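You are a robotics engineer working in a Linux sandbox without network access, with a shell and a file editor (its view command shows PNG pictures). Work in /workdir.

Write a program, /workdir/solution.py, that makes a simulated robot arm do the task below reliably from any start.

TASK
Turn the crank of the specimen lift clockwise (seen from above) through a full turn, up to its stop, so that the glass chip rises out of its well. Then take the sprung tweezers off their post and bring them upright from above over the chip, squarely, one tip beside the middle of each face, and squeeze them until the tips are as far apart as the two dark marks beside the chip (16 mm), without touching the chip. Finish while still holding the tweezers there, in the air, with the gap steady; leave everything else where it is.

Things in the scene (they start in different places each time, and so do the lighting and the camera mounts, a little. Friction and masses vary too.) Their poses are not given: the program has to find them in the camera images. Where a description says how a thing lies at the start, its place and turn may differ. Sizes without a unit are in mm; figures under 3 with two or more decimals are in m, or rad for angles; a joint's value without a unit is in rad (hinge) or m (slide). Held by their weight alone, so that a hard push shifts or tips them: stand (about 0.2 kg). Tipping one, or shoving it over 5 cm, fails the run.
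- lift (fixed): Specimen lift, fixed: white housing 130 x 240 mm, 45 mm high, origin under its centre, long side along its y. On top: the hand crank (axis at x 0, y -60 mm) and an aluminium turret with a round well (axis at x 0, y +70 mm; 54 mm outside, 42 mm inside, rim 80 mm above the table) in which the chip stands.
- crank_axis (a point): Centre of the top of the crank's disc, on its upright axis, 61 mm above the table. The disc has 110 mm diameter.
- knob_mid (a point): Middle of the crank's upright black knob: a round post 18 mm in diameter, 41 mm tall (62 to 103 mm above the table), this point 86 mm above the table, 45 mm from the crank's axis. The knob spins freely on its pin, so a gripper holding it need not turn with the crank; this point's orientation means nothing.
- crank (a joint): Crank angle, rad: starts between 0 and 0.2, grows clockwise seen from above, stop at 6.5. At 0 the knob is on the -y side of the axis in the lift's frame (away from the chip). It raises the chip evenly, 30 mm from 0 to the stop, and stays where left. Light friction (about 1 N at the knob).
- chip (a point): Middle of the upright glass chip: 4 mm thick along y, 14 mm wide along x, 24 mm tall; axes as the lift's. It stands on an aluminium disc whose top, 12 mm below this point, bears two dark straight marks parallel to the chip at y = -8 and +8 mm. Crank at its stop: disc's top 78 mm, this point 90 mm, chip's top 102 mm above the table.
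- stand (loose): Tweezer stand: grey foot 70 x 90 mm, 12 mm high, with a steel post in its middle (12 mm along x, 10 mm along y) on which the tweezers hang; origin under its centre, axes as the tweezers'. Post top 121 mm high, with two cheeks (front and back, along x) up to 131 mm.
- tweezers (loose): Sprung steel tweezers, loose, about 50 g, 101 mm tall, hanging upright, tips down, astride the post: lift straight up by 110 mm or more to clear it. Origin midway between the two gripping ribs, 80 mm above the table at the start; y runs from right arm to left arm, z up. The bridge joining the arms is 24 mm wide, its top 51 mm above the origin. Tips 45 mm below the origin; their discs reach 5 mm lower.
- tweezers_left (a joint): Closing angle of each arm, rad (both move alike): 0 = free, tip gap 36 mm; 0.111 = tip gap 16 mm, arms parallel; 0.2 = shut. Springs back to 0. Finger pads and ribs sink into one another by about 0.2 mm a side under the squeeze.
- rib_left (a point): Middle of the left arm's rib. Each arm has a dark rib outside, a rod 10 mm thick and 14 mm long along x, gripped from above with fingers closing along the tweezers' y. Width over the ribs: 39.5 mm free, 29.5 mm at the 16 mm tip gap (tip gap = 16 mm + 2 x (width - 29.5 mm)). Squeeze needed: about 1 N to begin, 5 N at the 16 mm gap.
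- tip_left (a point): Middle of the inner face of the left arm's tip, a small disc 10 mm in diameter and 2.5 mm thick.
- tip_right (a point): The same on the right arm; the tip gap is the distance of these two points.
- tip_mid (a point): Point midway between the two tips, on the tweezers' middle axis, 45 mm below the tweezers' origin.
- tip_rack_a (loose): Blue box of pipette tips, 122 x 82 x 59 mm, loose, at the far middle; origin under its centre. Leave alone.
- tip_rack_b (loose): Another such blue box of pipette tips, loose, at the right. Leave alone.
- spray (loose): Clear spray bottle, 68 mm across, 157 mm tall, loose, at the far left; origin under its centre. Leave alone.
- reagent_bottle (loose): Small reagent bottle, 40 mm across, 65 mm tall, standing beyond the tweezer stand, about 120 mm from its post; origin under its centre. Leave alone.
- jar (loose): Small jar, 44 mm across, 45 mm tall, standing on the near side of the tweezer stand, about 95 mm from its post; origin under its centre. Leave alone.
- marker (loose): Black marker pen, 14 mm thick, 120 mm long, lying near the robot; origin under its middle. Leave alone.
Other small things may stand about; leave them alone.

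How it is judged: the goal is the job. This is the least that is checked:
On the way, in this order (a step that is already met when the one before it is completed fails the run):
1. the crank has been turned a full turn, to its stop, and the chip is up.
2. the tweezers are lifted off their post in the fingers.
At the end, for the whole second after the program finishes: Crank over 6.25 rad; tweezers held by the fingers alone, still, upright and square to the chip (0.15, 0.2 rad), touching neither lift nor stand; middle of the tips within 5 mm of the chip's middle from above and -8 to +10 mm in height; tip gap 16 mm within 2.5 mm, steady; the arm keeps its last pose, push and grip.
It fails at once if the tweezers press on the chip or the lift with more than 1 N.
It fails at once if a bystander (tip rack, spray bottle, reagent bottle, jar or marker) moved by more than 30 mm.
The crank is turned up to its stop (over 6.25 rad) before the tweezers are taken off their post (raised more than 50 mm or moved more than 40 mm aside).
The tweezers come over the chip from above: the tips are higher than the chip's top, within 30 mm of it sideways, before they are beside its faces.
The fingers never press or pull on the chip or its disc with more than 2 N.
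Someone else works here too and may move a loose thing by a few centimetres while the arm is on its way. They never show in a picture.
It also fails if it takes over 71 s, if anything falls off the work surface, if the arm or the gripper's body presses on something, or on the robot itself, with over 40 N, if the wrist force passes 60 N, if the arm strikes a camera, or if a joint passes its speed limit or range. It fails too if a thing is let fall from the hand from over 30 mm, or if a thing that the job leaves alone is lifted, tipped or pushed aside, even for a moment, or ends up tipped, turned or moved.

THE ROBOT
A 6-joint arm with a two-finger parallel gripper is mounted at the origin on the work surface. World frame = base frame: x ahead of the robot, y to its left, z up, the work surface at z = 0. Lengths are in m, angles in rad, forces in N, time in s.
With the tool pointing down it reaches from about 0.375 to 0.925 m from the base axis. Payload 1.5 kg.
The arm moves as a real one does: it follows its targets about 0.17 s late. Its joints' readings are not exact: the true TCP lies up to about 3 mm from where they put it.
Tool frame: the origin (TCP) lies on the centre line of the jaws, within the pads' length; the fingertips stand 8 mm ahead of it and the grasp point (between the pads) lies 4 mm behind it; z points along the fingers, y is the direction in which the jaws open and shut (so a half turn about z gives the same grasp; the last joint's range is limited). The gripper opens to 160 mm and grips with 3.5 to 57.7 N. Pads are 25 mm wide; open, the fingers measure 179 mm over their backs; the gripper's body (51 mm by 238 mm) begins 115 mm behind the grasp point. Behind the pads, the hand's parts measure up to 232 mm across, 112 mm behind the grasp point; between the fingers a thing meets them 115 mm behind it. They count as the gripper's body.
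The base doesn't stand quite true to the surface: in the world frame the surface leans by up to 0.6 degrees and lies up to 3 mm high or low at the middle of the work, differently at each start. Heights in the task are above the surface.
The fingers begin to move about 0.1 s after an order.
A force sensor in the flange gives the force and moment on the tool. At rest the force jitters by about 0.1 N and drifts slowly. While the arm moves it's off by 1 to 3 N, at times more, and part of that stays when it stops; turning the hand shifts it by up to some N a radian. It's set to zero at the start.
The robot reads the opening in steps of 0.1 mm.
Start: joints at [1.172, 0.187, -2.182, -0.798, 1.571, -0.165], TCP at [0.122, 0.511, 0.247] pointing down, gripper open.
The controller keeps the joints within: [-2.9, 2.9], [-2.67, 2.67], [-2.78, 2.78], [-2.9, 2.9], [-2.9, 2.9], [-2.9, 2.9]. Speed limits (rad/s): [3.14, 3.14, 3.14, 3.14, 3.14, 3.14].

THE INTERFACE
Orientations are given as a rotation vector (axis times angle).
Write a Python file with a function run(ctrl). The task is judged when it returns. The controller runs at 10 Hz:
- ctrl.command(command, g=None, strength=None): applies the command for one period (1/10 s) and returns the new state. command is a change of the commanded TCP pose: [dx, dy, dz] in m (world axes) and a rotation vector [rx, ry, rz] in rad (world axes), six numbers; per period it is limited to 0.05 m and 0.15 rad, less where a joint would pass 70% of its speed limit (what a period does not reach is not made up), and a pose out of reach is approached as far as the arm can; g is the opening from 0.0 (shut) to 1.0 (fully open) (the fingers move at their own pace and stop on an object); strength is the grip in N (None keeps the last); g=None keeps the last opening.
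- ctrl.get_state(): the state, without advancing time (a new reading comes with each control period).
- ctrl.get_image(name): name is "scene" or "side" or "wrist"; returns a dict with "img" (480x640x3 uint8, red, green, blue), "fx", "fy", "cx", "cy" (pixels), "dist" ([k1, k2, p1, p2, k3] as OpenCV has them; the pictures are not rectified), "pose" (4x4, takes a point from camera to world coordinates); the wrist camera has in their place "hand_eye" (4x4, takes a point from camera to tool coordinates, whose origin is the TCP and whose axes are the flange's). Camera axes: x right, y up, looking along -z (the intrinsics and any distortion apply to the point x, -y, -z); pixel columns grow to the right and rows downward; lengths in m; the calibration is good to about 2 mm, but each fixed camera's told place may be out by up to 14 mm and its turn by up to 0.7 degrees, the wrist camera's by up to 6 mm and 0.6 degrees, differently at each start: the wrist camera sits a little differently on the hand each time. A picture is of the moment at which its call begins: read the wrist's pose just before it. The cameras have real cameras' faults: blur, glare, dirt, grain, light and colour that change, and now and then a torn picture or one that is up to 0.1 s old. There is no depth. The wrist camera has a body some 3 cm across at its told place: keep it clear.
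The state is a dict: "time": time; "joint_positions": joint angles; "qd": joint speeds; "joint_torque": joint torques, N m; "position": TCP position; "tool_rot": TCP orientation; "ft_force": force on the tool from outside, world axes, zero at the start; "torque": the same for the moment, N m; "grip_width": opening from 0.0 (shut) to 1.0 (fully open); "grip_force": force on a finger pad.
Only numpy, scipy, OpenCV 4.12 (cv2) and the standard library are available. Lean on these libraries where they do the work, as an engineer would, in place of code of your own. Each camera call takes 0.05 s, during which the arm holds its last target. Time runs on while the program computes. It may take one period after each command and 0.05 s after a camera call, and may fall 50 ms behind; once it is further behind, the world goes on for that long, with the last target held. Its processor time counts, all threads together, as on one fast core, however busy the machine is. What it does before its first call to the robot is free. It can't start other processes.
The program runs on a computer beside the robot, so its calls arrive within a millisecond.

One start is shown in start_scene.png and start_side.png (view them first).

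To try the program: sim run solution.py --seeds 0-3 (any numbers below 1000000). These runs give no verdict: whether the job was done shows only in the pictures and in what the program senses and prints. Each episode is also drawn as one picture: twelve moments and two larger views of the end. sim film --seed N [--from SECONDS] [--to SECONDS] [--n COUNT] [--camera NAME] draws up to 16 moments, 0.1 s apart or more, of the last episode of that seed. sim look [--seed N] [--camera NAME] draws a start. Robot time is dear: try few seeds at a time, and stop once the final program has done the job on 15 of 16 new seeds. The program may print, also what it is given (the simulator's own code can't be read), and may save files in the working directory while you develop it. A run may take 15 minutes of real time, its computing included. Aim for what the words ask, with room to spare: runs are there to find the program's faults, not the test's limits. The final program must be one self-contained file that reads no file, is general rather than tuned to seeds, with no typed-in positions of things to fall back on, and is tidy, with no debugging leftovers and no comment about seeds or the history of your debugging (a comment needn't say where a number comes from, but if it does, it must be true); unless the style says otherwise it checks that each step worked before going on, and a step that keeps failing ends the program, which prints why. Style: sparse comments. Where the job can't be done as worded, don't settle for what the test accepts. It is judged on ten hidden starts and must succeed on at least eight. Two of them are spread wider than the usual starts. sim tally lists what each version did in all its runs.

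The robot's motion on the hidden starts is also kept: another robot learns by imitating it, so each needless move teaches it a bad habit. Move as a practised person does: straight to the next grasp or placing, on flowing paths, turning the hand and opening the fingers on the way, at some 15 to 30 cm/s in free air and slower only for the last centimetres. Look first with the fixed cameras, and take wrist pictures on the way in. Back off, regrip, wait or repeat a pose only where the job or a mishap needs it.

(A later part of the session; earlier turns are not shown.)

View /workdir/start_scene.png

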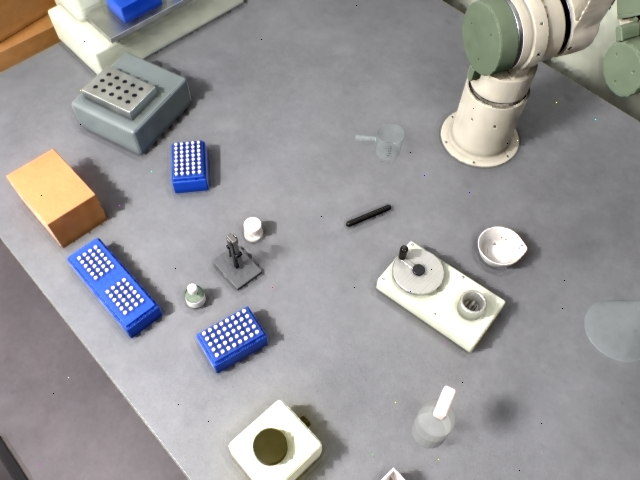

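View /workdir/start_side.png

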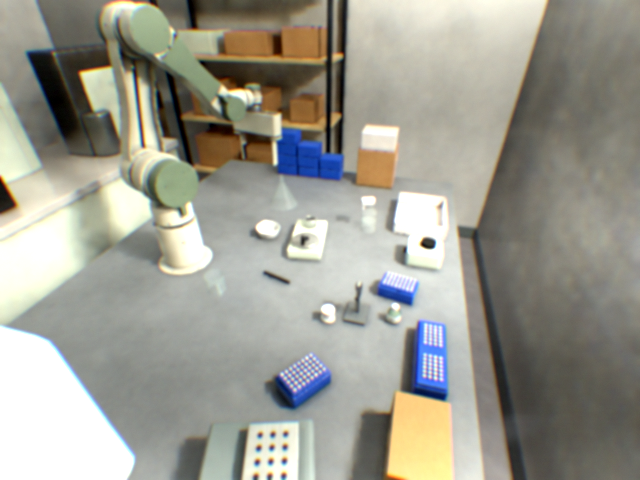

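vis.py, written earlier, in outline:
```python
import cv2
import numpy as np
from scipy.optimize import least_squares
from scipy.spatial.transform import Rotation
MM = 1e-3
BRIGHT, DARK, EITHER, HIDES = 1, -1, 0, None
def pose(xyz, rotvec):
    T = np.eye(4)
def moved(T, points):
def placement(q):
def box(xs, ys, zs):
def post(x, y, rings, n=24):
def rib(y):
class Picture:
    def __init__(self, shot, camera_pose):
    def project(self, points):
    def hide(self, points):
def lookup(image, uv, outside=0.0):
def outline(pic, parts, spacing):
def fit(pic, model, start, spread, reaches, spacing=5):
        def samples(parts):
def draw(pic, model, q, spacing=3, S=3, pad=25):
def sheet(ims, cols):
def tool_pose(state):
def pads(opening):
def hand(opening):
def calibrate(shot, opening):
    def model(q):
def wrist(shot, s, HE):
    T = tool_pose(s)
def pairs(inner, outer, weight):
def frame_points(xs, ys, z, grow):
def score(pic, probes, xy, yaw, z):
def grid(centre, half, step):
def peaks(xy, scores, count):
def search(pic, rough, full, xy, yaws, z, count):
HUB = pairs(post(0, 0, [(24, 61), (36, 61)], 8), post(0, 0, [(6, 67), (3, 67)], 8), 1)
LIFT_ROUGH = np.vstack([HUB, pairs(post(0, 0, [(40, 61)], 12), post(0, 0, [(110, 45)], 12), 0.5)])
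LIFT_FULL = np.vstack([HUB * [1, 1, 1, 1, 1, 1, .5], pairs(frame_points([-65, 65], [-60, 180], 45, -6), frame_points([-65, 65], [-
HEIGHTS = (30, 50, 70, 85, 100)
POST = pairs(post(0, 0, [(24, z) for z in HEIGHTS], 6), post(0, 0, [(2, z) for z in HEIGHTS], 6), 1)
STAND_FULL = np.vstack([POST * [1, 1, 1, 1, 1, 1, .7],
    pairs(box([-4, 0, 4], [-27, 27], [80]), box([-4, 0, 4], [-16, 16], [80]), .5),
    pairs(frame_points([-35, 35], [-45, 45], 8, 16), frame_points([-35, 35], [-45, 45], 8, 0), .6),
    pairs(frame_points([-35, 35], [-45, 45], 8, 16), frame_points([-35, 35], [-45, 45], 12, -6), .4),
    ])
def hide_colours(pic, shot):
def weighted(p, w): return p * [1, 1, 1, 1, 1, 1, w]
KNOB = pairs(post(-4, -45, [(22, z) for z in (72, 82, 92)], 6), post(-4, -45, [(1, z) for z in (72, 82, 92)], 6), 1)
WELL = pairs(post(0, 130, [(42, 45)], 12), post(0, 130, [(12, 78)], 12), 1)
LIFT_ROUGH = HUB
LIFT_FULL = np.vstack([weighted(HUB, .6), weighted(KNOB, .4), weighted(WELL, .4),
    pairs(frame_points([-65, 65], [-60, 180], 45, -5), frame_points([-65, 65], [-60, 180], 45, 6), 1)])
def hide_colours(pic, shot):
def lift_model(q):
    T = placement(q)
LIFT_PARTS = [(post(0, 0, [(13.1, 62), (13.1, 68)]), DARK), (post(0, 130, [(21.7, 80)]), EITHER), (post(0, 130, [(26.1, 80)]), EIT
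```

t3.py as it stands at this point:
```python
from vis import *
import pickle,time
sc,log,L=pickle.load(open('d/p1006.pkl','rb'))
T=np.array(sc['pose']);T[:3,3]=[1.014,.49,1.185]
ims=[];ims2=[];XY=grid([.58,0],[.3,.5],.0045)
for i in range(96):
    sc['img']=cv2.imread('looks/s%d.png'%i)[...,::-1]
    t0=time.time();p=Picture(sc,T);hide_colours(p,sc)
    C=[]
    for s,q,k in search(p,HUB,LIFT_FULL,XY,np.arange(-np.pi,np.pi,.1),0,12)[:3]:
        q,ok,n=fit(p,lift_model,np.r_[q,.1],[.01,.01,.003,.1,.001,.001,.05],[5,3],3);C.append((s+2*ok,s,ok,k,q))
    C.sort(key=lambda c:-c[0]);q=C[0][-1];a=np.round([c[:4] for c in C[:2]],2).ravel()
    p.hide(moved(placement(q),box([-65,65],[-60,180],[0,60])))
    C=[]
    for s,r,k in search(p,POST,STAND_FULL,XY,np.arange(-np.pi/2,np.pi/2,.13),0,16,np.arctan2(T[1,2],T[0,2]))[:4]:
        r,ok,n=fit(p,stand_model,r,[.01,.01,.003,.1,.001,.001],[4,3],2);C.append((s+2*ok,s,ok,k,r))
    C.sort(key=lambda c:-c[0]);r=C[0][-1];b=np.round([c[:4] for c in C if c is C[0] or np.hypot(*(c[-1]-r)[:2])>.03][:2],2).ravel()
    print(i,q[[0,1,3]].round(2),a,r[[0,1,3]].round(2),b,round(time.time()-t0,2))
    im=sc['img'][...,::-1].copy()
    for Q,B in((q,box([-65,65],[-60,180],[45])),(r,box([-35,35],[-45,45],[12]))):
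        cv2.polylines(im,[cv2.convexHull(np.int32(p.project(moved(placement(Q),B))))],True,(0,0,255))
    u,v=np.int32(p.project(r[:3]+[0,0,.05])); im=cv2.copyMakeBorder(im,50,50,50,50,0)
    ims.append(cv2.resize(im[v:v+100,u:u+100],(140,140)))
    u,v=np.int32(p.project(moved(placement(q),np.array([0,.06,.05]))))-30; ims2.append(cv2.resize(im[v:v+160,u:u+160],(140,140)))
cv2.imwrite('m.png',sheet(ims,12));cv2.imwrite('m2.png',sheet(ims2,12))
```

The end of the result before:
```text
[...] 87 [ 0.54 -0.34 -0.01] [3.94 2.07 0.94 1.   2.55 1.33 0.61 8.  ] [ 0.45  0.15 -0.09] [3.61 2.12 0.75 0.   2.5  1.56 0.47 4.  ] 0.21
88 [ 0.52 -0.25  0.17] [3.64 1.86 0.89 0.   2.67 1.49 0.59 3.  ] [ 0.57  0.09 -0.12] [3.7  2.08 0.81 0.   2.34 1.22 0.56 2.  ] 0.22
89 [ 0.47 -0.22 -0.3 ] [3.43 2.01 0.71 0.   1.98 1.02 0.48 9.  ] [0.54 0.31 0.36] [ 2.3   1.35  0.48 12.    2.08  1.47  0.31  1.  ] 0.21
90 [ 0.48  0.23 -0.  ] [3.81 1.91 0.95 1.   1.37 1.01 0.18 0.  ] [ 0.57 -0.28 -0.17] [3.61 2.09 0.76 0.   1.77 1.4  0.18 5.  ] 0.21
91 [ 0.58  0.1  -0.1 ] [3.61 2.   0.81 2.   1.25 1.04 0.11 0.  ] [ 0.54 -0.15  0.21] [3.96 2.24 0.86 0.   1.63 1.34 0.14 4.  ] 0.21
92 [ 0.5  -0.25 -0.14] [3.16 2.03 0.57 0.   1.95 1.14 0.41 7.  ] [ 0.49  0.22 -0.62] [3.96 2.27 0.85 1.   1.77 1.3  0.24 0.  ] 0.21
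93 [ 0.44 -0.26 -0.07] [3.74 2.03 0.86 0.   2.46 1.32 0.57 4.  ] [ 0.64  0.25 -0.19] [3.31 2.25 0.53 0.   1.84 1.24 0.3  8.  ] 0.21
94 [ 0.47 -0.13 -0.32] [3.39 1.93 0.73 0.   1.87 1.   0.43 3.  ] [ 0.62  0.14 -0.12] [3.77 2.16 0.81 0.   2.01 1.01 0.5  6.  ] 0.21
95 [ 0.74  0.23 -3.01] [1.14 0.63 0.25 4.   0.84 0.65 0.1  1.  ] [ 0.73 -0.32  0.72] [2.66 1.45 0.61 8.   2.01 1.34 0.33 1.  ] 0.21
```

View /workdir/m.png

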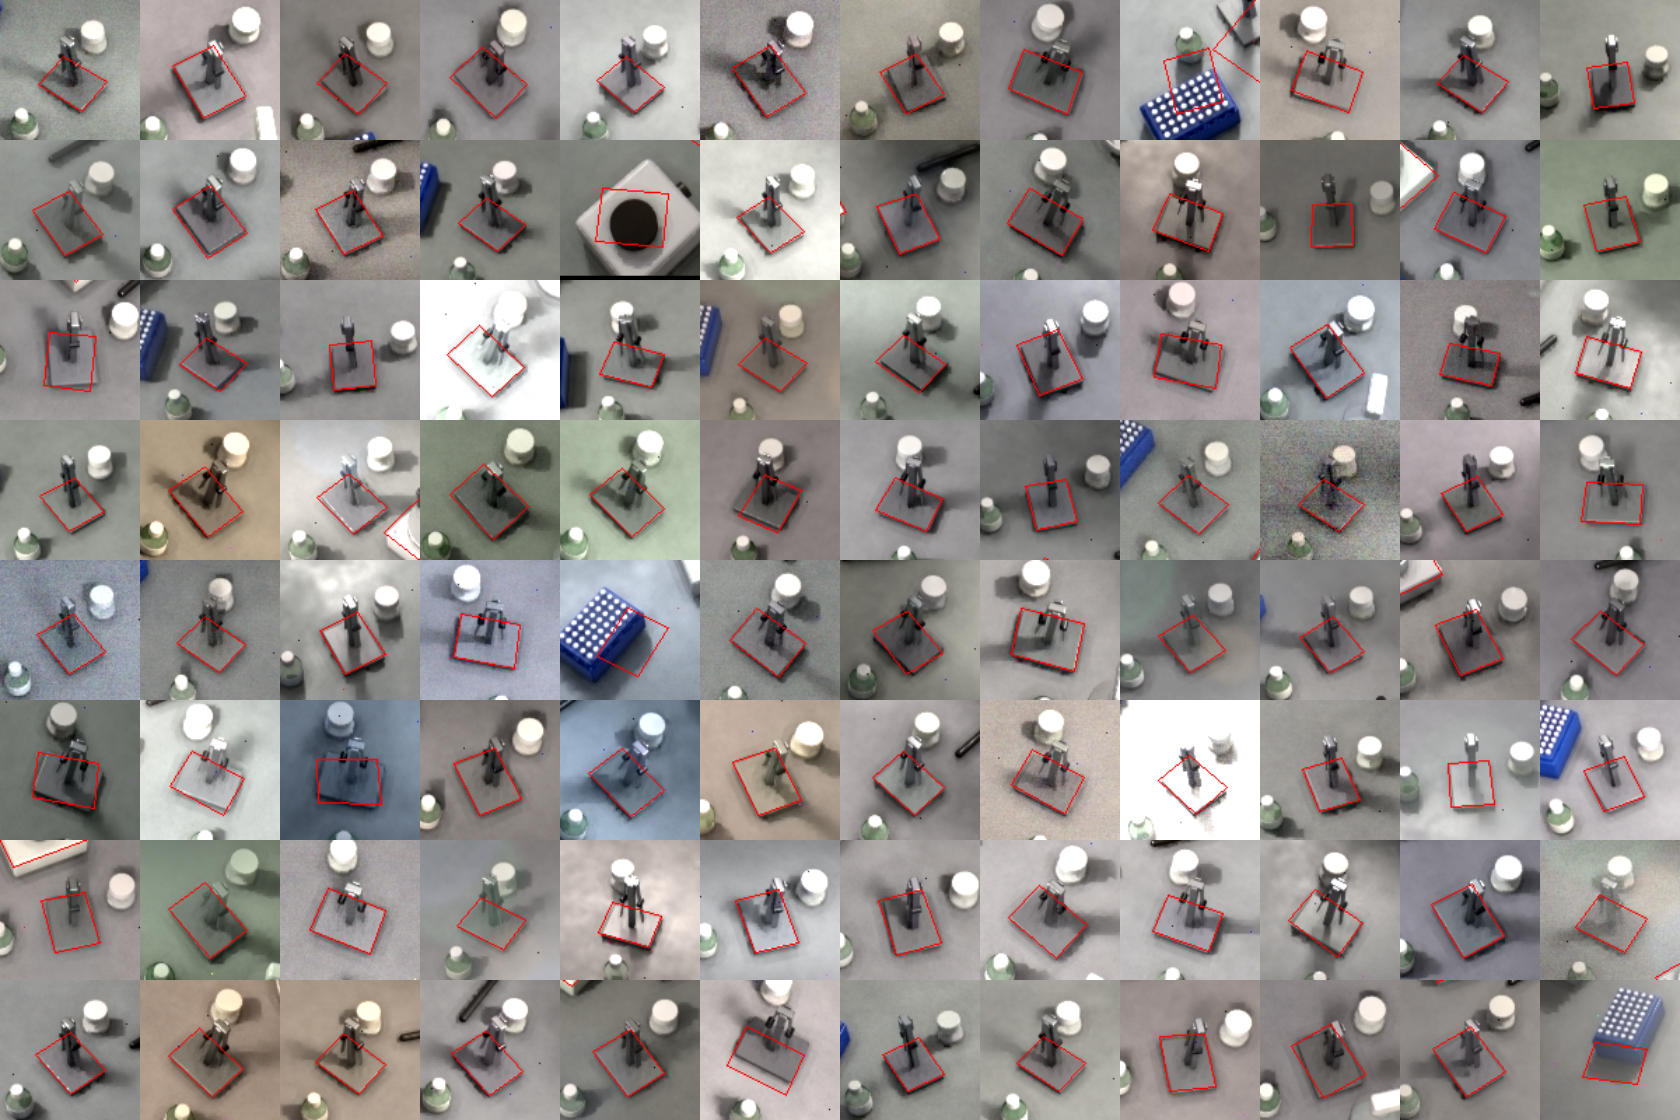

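```bash
cd /workdir; python3 -c "
from vis import *
import pickle
sc,log,L=pickle.load(open('d/p1006.pkl','rb'))
ims=[]
for i in (8,16,20,52,95,89):
    sc['img']=cv2.imread('looks/s%d.png'%i)[...,::-1]
    p=Picture(sc,np.array(sc['pose']));hide_colours(p,sc);im=sc['img'][...,::-1].copy();im[p.hidden>0,2]=255;ims.append(im)
cv2.imwrite('m.png',sheet(ims,3))"
```

View /workdir/m.png

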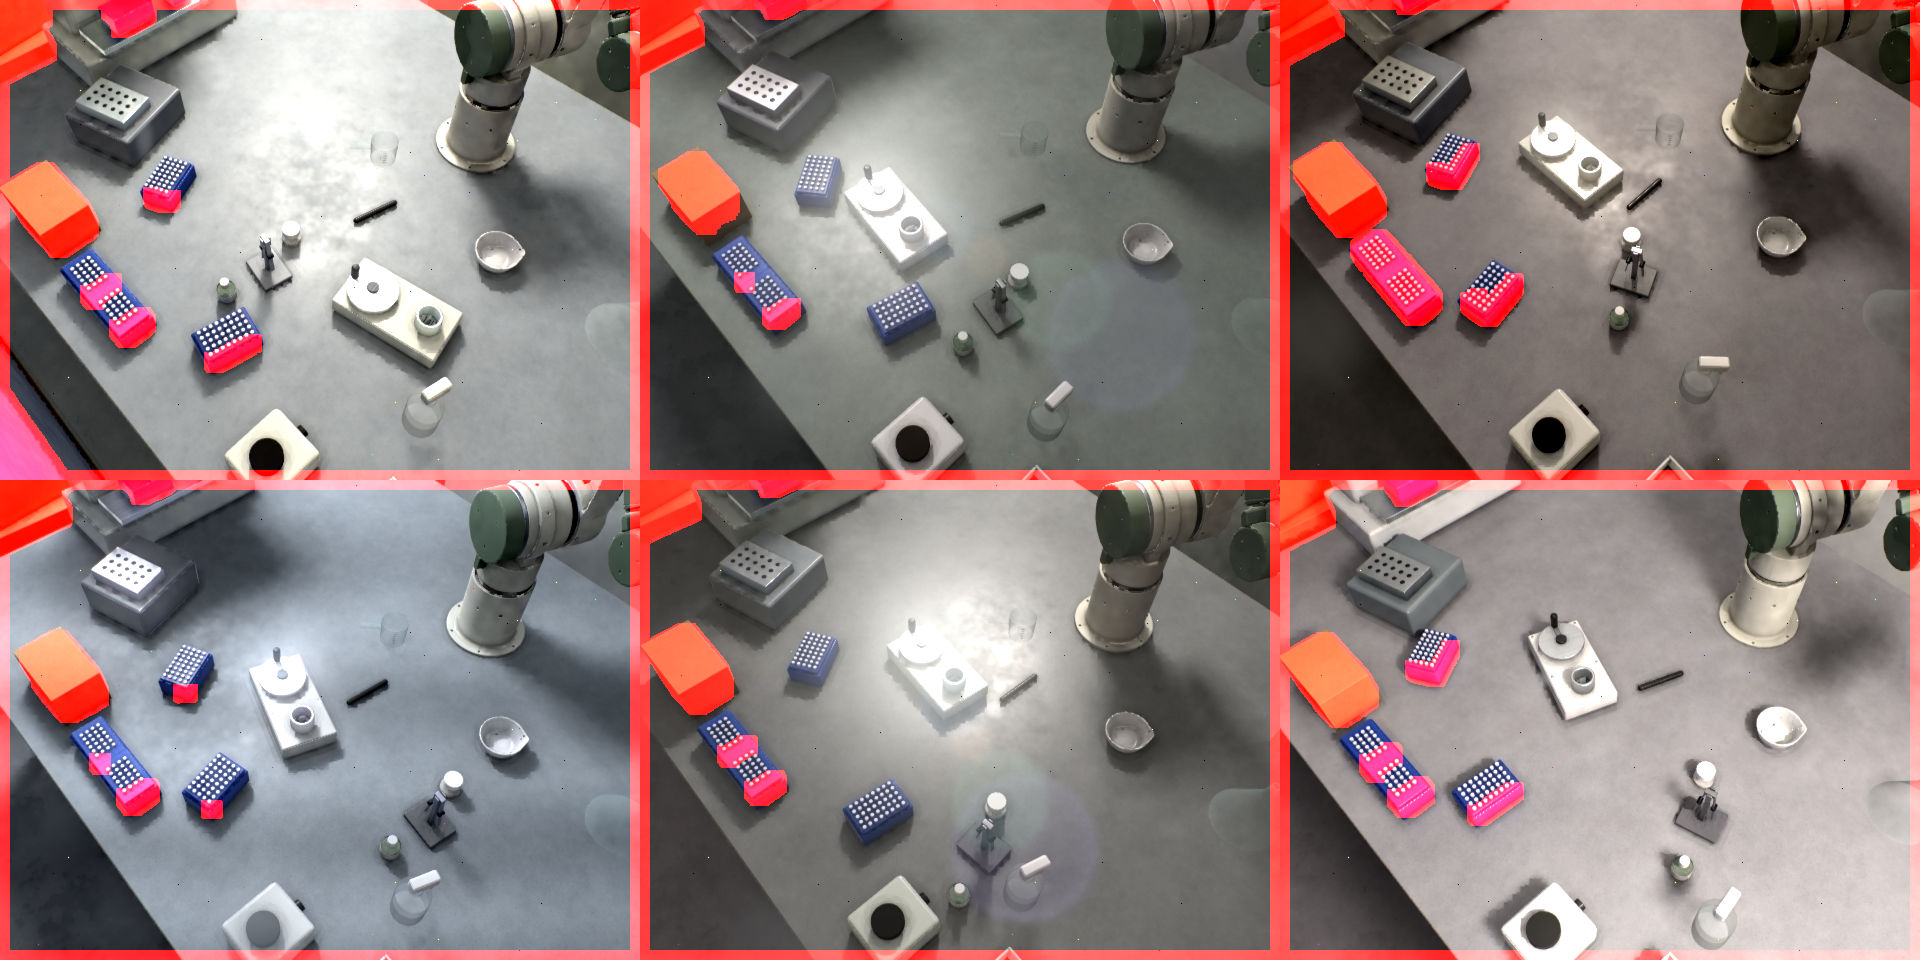

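```bash
cd /workdir; cat >> vis.py <<'E'

def search(pic, rough, full, xy, rough_yaws, yaws, z, count):
    pic.masked = np.where(pic.hidden, np.float32(np.nan), pic.log)
    def roughly(xy): return np.max([score(pic, rough, xy, yaw, z) for yaw in rough_yaws], 0)
    near = np.vstack([grid(p, 0.009, 0.003) for p in peaks(xy, roughly(xy), count)])
    table = np.array([score(pic, full, near, yaw, z) for yaw in yaws]) + roughly(near)
    table = table.reshape(len(yaws), count, -1)
    found=[]
    for k in range(count):
        i, j = np.unravel_index(table[:, k].argmax(), table[:, k].shape)
        found.append((table[i, k, j], np.array([*near.reshape(count, -1, 2)[k, j], z, yaws[i], 0, 0]), k))
    return sorted(found, key=lambda f: -f[0])
def frame_points(hx, hy, z, grow, n=6):
    along = np.linspace(-0.8, 0.8, n)
    return np.vstack([box(hx * along, [-hy - grow, hy + grow], [z]), box([-hx - grow, hx + grow], hy * along, [z])])
HOUSING=[cue(frame_points(65,120,45,-10,4),frame_points(65,120,25,22,4),.5)]
LIFT_FULL = [cue(post(0, -60, [(24, 61), (36, 61)], 8), post(0, -60, [(6, 67), (3, 67)], 8), .6),
  cue(post(-4, -105, [(22, z) for z in (72, 82, 92)], 6), post(-4, -105, [(1, z) for z in (72, 82, 92)], 6), .5),
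  cue(post(0, 70, [(42, 45)], 12), post(0, 70, [(12, 78)], 12), .4),
  cue(frame_points(65,120, 45, -5), frame_points(65,120, 45, 6), 1)]
_lm=lift_model
def lift_model(q):
    q=q.copy(); q[:3]=moved(placement(q),np.array([0,-.06,0])); return _lm(q)
E
python3 - <<'E'
s=open('t3.py').read()
s=s.replace("search(p,HUB,LIFT_FULL,XY,np.arange(-np.pi,np.pi,.1),0,12)","search(p,HOUSING,LIFT_FULL,grid([.58,0],[.3,.5],.01),np.arange(0,np.pi,np.pi/20),np.arange(-np.pi,np.pi,.08),0,8)")
s=s.replace("XY,np.arange(-np.pi/2,np.pi/2,.13),0,16,np.arctan2(T[1,2],T[0,2]))","XY,[np.arctan2(T[1,2],T[0,2])],np.arange(-np.pi/2,np.pi/2,.13),0,24)")
s=s.replace("[-60,180]","[-120,120]").replace("[0,.06,.05]","[0,0,.05]").replace(";hide_colours(p,sc)","")
s=s.replace("    print(i,","    if a[0]-a[4]<.9 or b[0]-b[4]<.8 or a[3]>2 or b[3]>10: print(i,")
open('t3.py','w').write(s)
E
python3 t3.py
```

View /workdir/m.png

View /workdir/m2.png

```text
6 [ 0.65  0.24 -0.06] [4.16 2.54 0.81 0.   0.74 0.42 0.16 4.  ] [ 0.56 -0.08 -0.17] [3.3  2.11 0.59 1.   2.85 1.9  0.47 0.  ] 0.36
8 [0.52 0.22 0.28] [3.49 2.01 0.74 1.   1.09 0.68 0.21 2.  ] [ 0.65 -0.04 -0.07] [3.33 2.02 0.66 0.   2.68 1.76 0.46 1.  ] 0.34
11 [ 0.53  0.27 -0.32] [3.46 2.07 0.69 0.   1.32 1.07 0.12 5.  ] [ 0.42 -0.22 -0.56] [3.4  2.04 0.68 1.   3.   1.85 0.58 0.  ] 0.34
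14 [ 0.71 -0.11 -2.83] [1.33 0.79 0.27 0.   1.32 0.99 0.17 3.  ] [ 0.49  0.1  -0.23] [ 3.77  2.31  0.73  0.    2.72  1.64  0.54 21.  ] 0.34
18 [ 0.57 -0.11 -0.27] [3.06 2.02 0.52 2.   1.45 0.67 0.39 0.  ] [ 0.47  0.09 -0.33] [3.73 1.9  0.91 2.   3.16 2.14 0.51 0.  ] 0.34
22 [ 0.66 -0.13  0.09] [3.58 2.14 0.72 0.   1.31 0.75 0.28 7.  ] [0.58 0.07 0.39] [ 3.71  2.16  0.77 11.    2.31  1.44  0.43 18.  ] 0.35
25 [ 0.61  0.19 -0.11] [3.32 2.18 0.57 0.   0.88 0.33 0.27 3.  ] [ 0.61 -0.28  0.21] [3.47 2.03 0.72 0.   2.91 1.92 0.49 1.  ] 0.35
27 [ 0.64 -0.18  3.02] [1.24 0.54 0.35 0.   0.61 0.36 0.12 7.  ] [0.47 0.3  0.02] [ 3.19  1.69  0.75 11.    2.1   1.36  0.37  0.  ] 0.34
28 [ 0.63  0.21 -0.31] [4.07 2.6  0.73 0.   0.74 0.38 0.18 1.  ] [ 0.57 -0.28  0.59] [3.42 1.88 0.77 3.   2.75 1.79 0.48 6.  ] 0.34
35 [ 0.44 -0.18  0.36] [3.57 1.88 0.85 0.   1.04 0.74 0.15 4.  ] [0.43 0.11 0.54] [3.38 1.88 0.75 1.   2.64 1.77 0.44 0.  ] 0.34
38 [0.54 0.11 0.15] [3.11 2.03 0.54 0.   1.07 0.59 0.24 6.  ] [ 0.61 -0.1   0.04] [3.34 2.06 0.64 3.   3.04 1.7  0.67 4.  ] 0.34
45 [0.53 0.24 0.2 ] [3.71 2.25 0.73 0.   1.55 1.04 0.26 2.  ] [ 0.47 -0.23  0.21] [3.47 2.02 0.72 0.   2.95 2.01 0.47 2.  ] 0.34
56 [0.49 0.24 0.17] [3.29 1.63 0.83 0.   1.05 0.58 0.24 7.  ] [ 0.57 -0.16 -0.07] [3.27 1.64 0.82 2.   2.61 1.79 0.41 0.  ] 0.33
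58 [ 0.57 -0.09 -0.19] [2.98 1.83 0.58 3.   0.85 0.52 0.17 5.  ] [ 0.57  0.14 -0.31] [3.71 2.31 0.7  0.   2.6  1.92 0.34 1.  ] 0.33
60 [ 0.53 -0.25  0.41] [3.22 2.03 0.6  0.   0.68 0.5  0.09 7.  ] [0.56 0.27 0.68] [3.02 2.03 0.49 0.   2.4  1.65 0.37 4.  ] 0.33
61 [ 0.62 -0.    0.17] [2.99 1.74 0.63 0.   1.37 0.65 0.36 2.  ] [0.48 0.21 0.48] [ 3.15  1.66  0.74 18.    2.4   1.46  0.47  2.  ] 0.33
64 [ 0.45 -0.07 -0.18] [3.11 2.1  0.5  0.   0.76 0.4  0.18 7.  ] [ 0.47  0.27 -0.05] [3.75 2.11 0.82 0.   2.98 1.76 0.61 1.  ] 0.34
66 [ 0.59 -0.25  0.09] [4.04 2.3  0.87 0.   0.76 0.33 0.21 1.  ] [0.52 0.06 0.06] [3.88 2.02 0.93 0.   3.13 2.1  0.51 1.  ] 0.34
68 [0.47 0.16 0.11] [3.17 1.71 0.73 5.   0.73 0.4  0.17 0.  ] [ 0.62 -0.15  0.08] [2.64 1.71 0.46 0.   2.08 1.25 0.42 5.  ] 0.33
72 [ 0.54 -0.17 -0.3 ] [4.12 2.51 0.8  0.   0.9  0.55 0.18 4.  ] [ 0.62  0.05 -0.47] [ 3.48  1.94  0.77 14.    2.19  1.54  0.32  1.  ] 0.34
73 [ 0.8  -0.27  1.68] [0.79 0.53 0.13 0.   0.59 0.41 0.09 7.  ] [ 0.6  0.3 -0.1] [ 3.33  2.    0.66  7.    2.62  1.82  0.4  10.  ] 0.34
76 [0.54 0.32 0.19] [3.88 2.02 0.93 0.   1.24 0.85 0.2  6.  ] [ 0.42 -0.16  0.53] [ 3.28  1.9   0.69  3.    2.49  1.59  0.45 12.  ] 0.33
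81 [ 0.84 -0.02  3.14] [0.88 0.5  0.19 4.   0.72 0.53 0.09 3.  ] [0.47 0.24 0.28] [ 3.82  2.    0.91  0.    2.92  1.59  0.66 23.  ] 0.35
86 [ 0.53  0.28 -0.05] [3.39 1.92 0.74 1.   0.96 0.66 0.15 5.  ] [ 0.53 -0.03  0.16] [3.57 2.21 0.68 1.   2.81 1.79 0.51 0.  ] 0.34
89 [ 0.48 -0.16 -0.3 ] [3.83 2.34 0.74 0.   0.87 0.51 0.18 5.  ] [ 0.88 -0.02  0.38] [2.17 1.53 0.32 2.   2.08 1.47 0.31 3.  ] 0.34
90 [0.44 0.3  1.43] [1.12 0.67 0.22 1.   0.83 0.42 0.2  3.  ] [ 0.57 -0.28 -0.17] [3.61 2.09 0.76 2.   2.53 1.79 0.37 3.  ] 0.35
94 [ 0.49 -0.07 -0.32] [3.46 2.02 0.72 0.   1.4  0.95 0.23 2.  ] [ 0.62  0.14 -0.12] [3.77 2.16 0.81 1.   3.16 2.15 0.51 0.  ] 0.34
95 [ 0.47 -0.15 -0.07] [1.53 0.77 0.38 2.   0.66 0.43 0.11 7.  ] [ 0.68  0.24 -0.03] [ 2.71  1.87  0.42  2.    2.66  1.45  0.61 12.  ] 0.34
```

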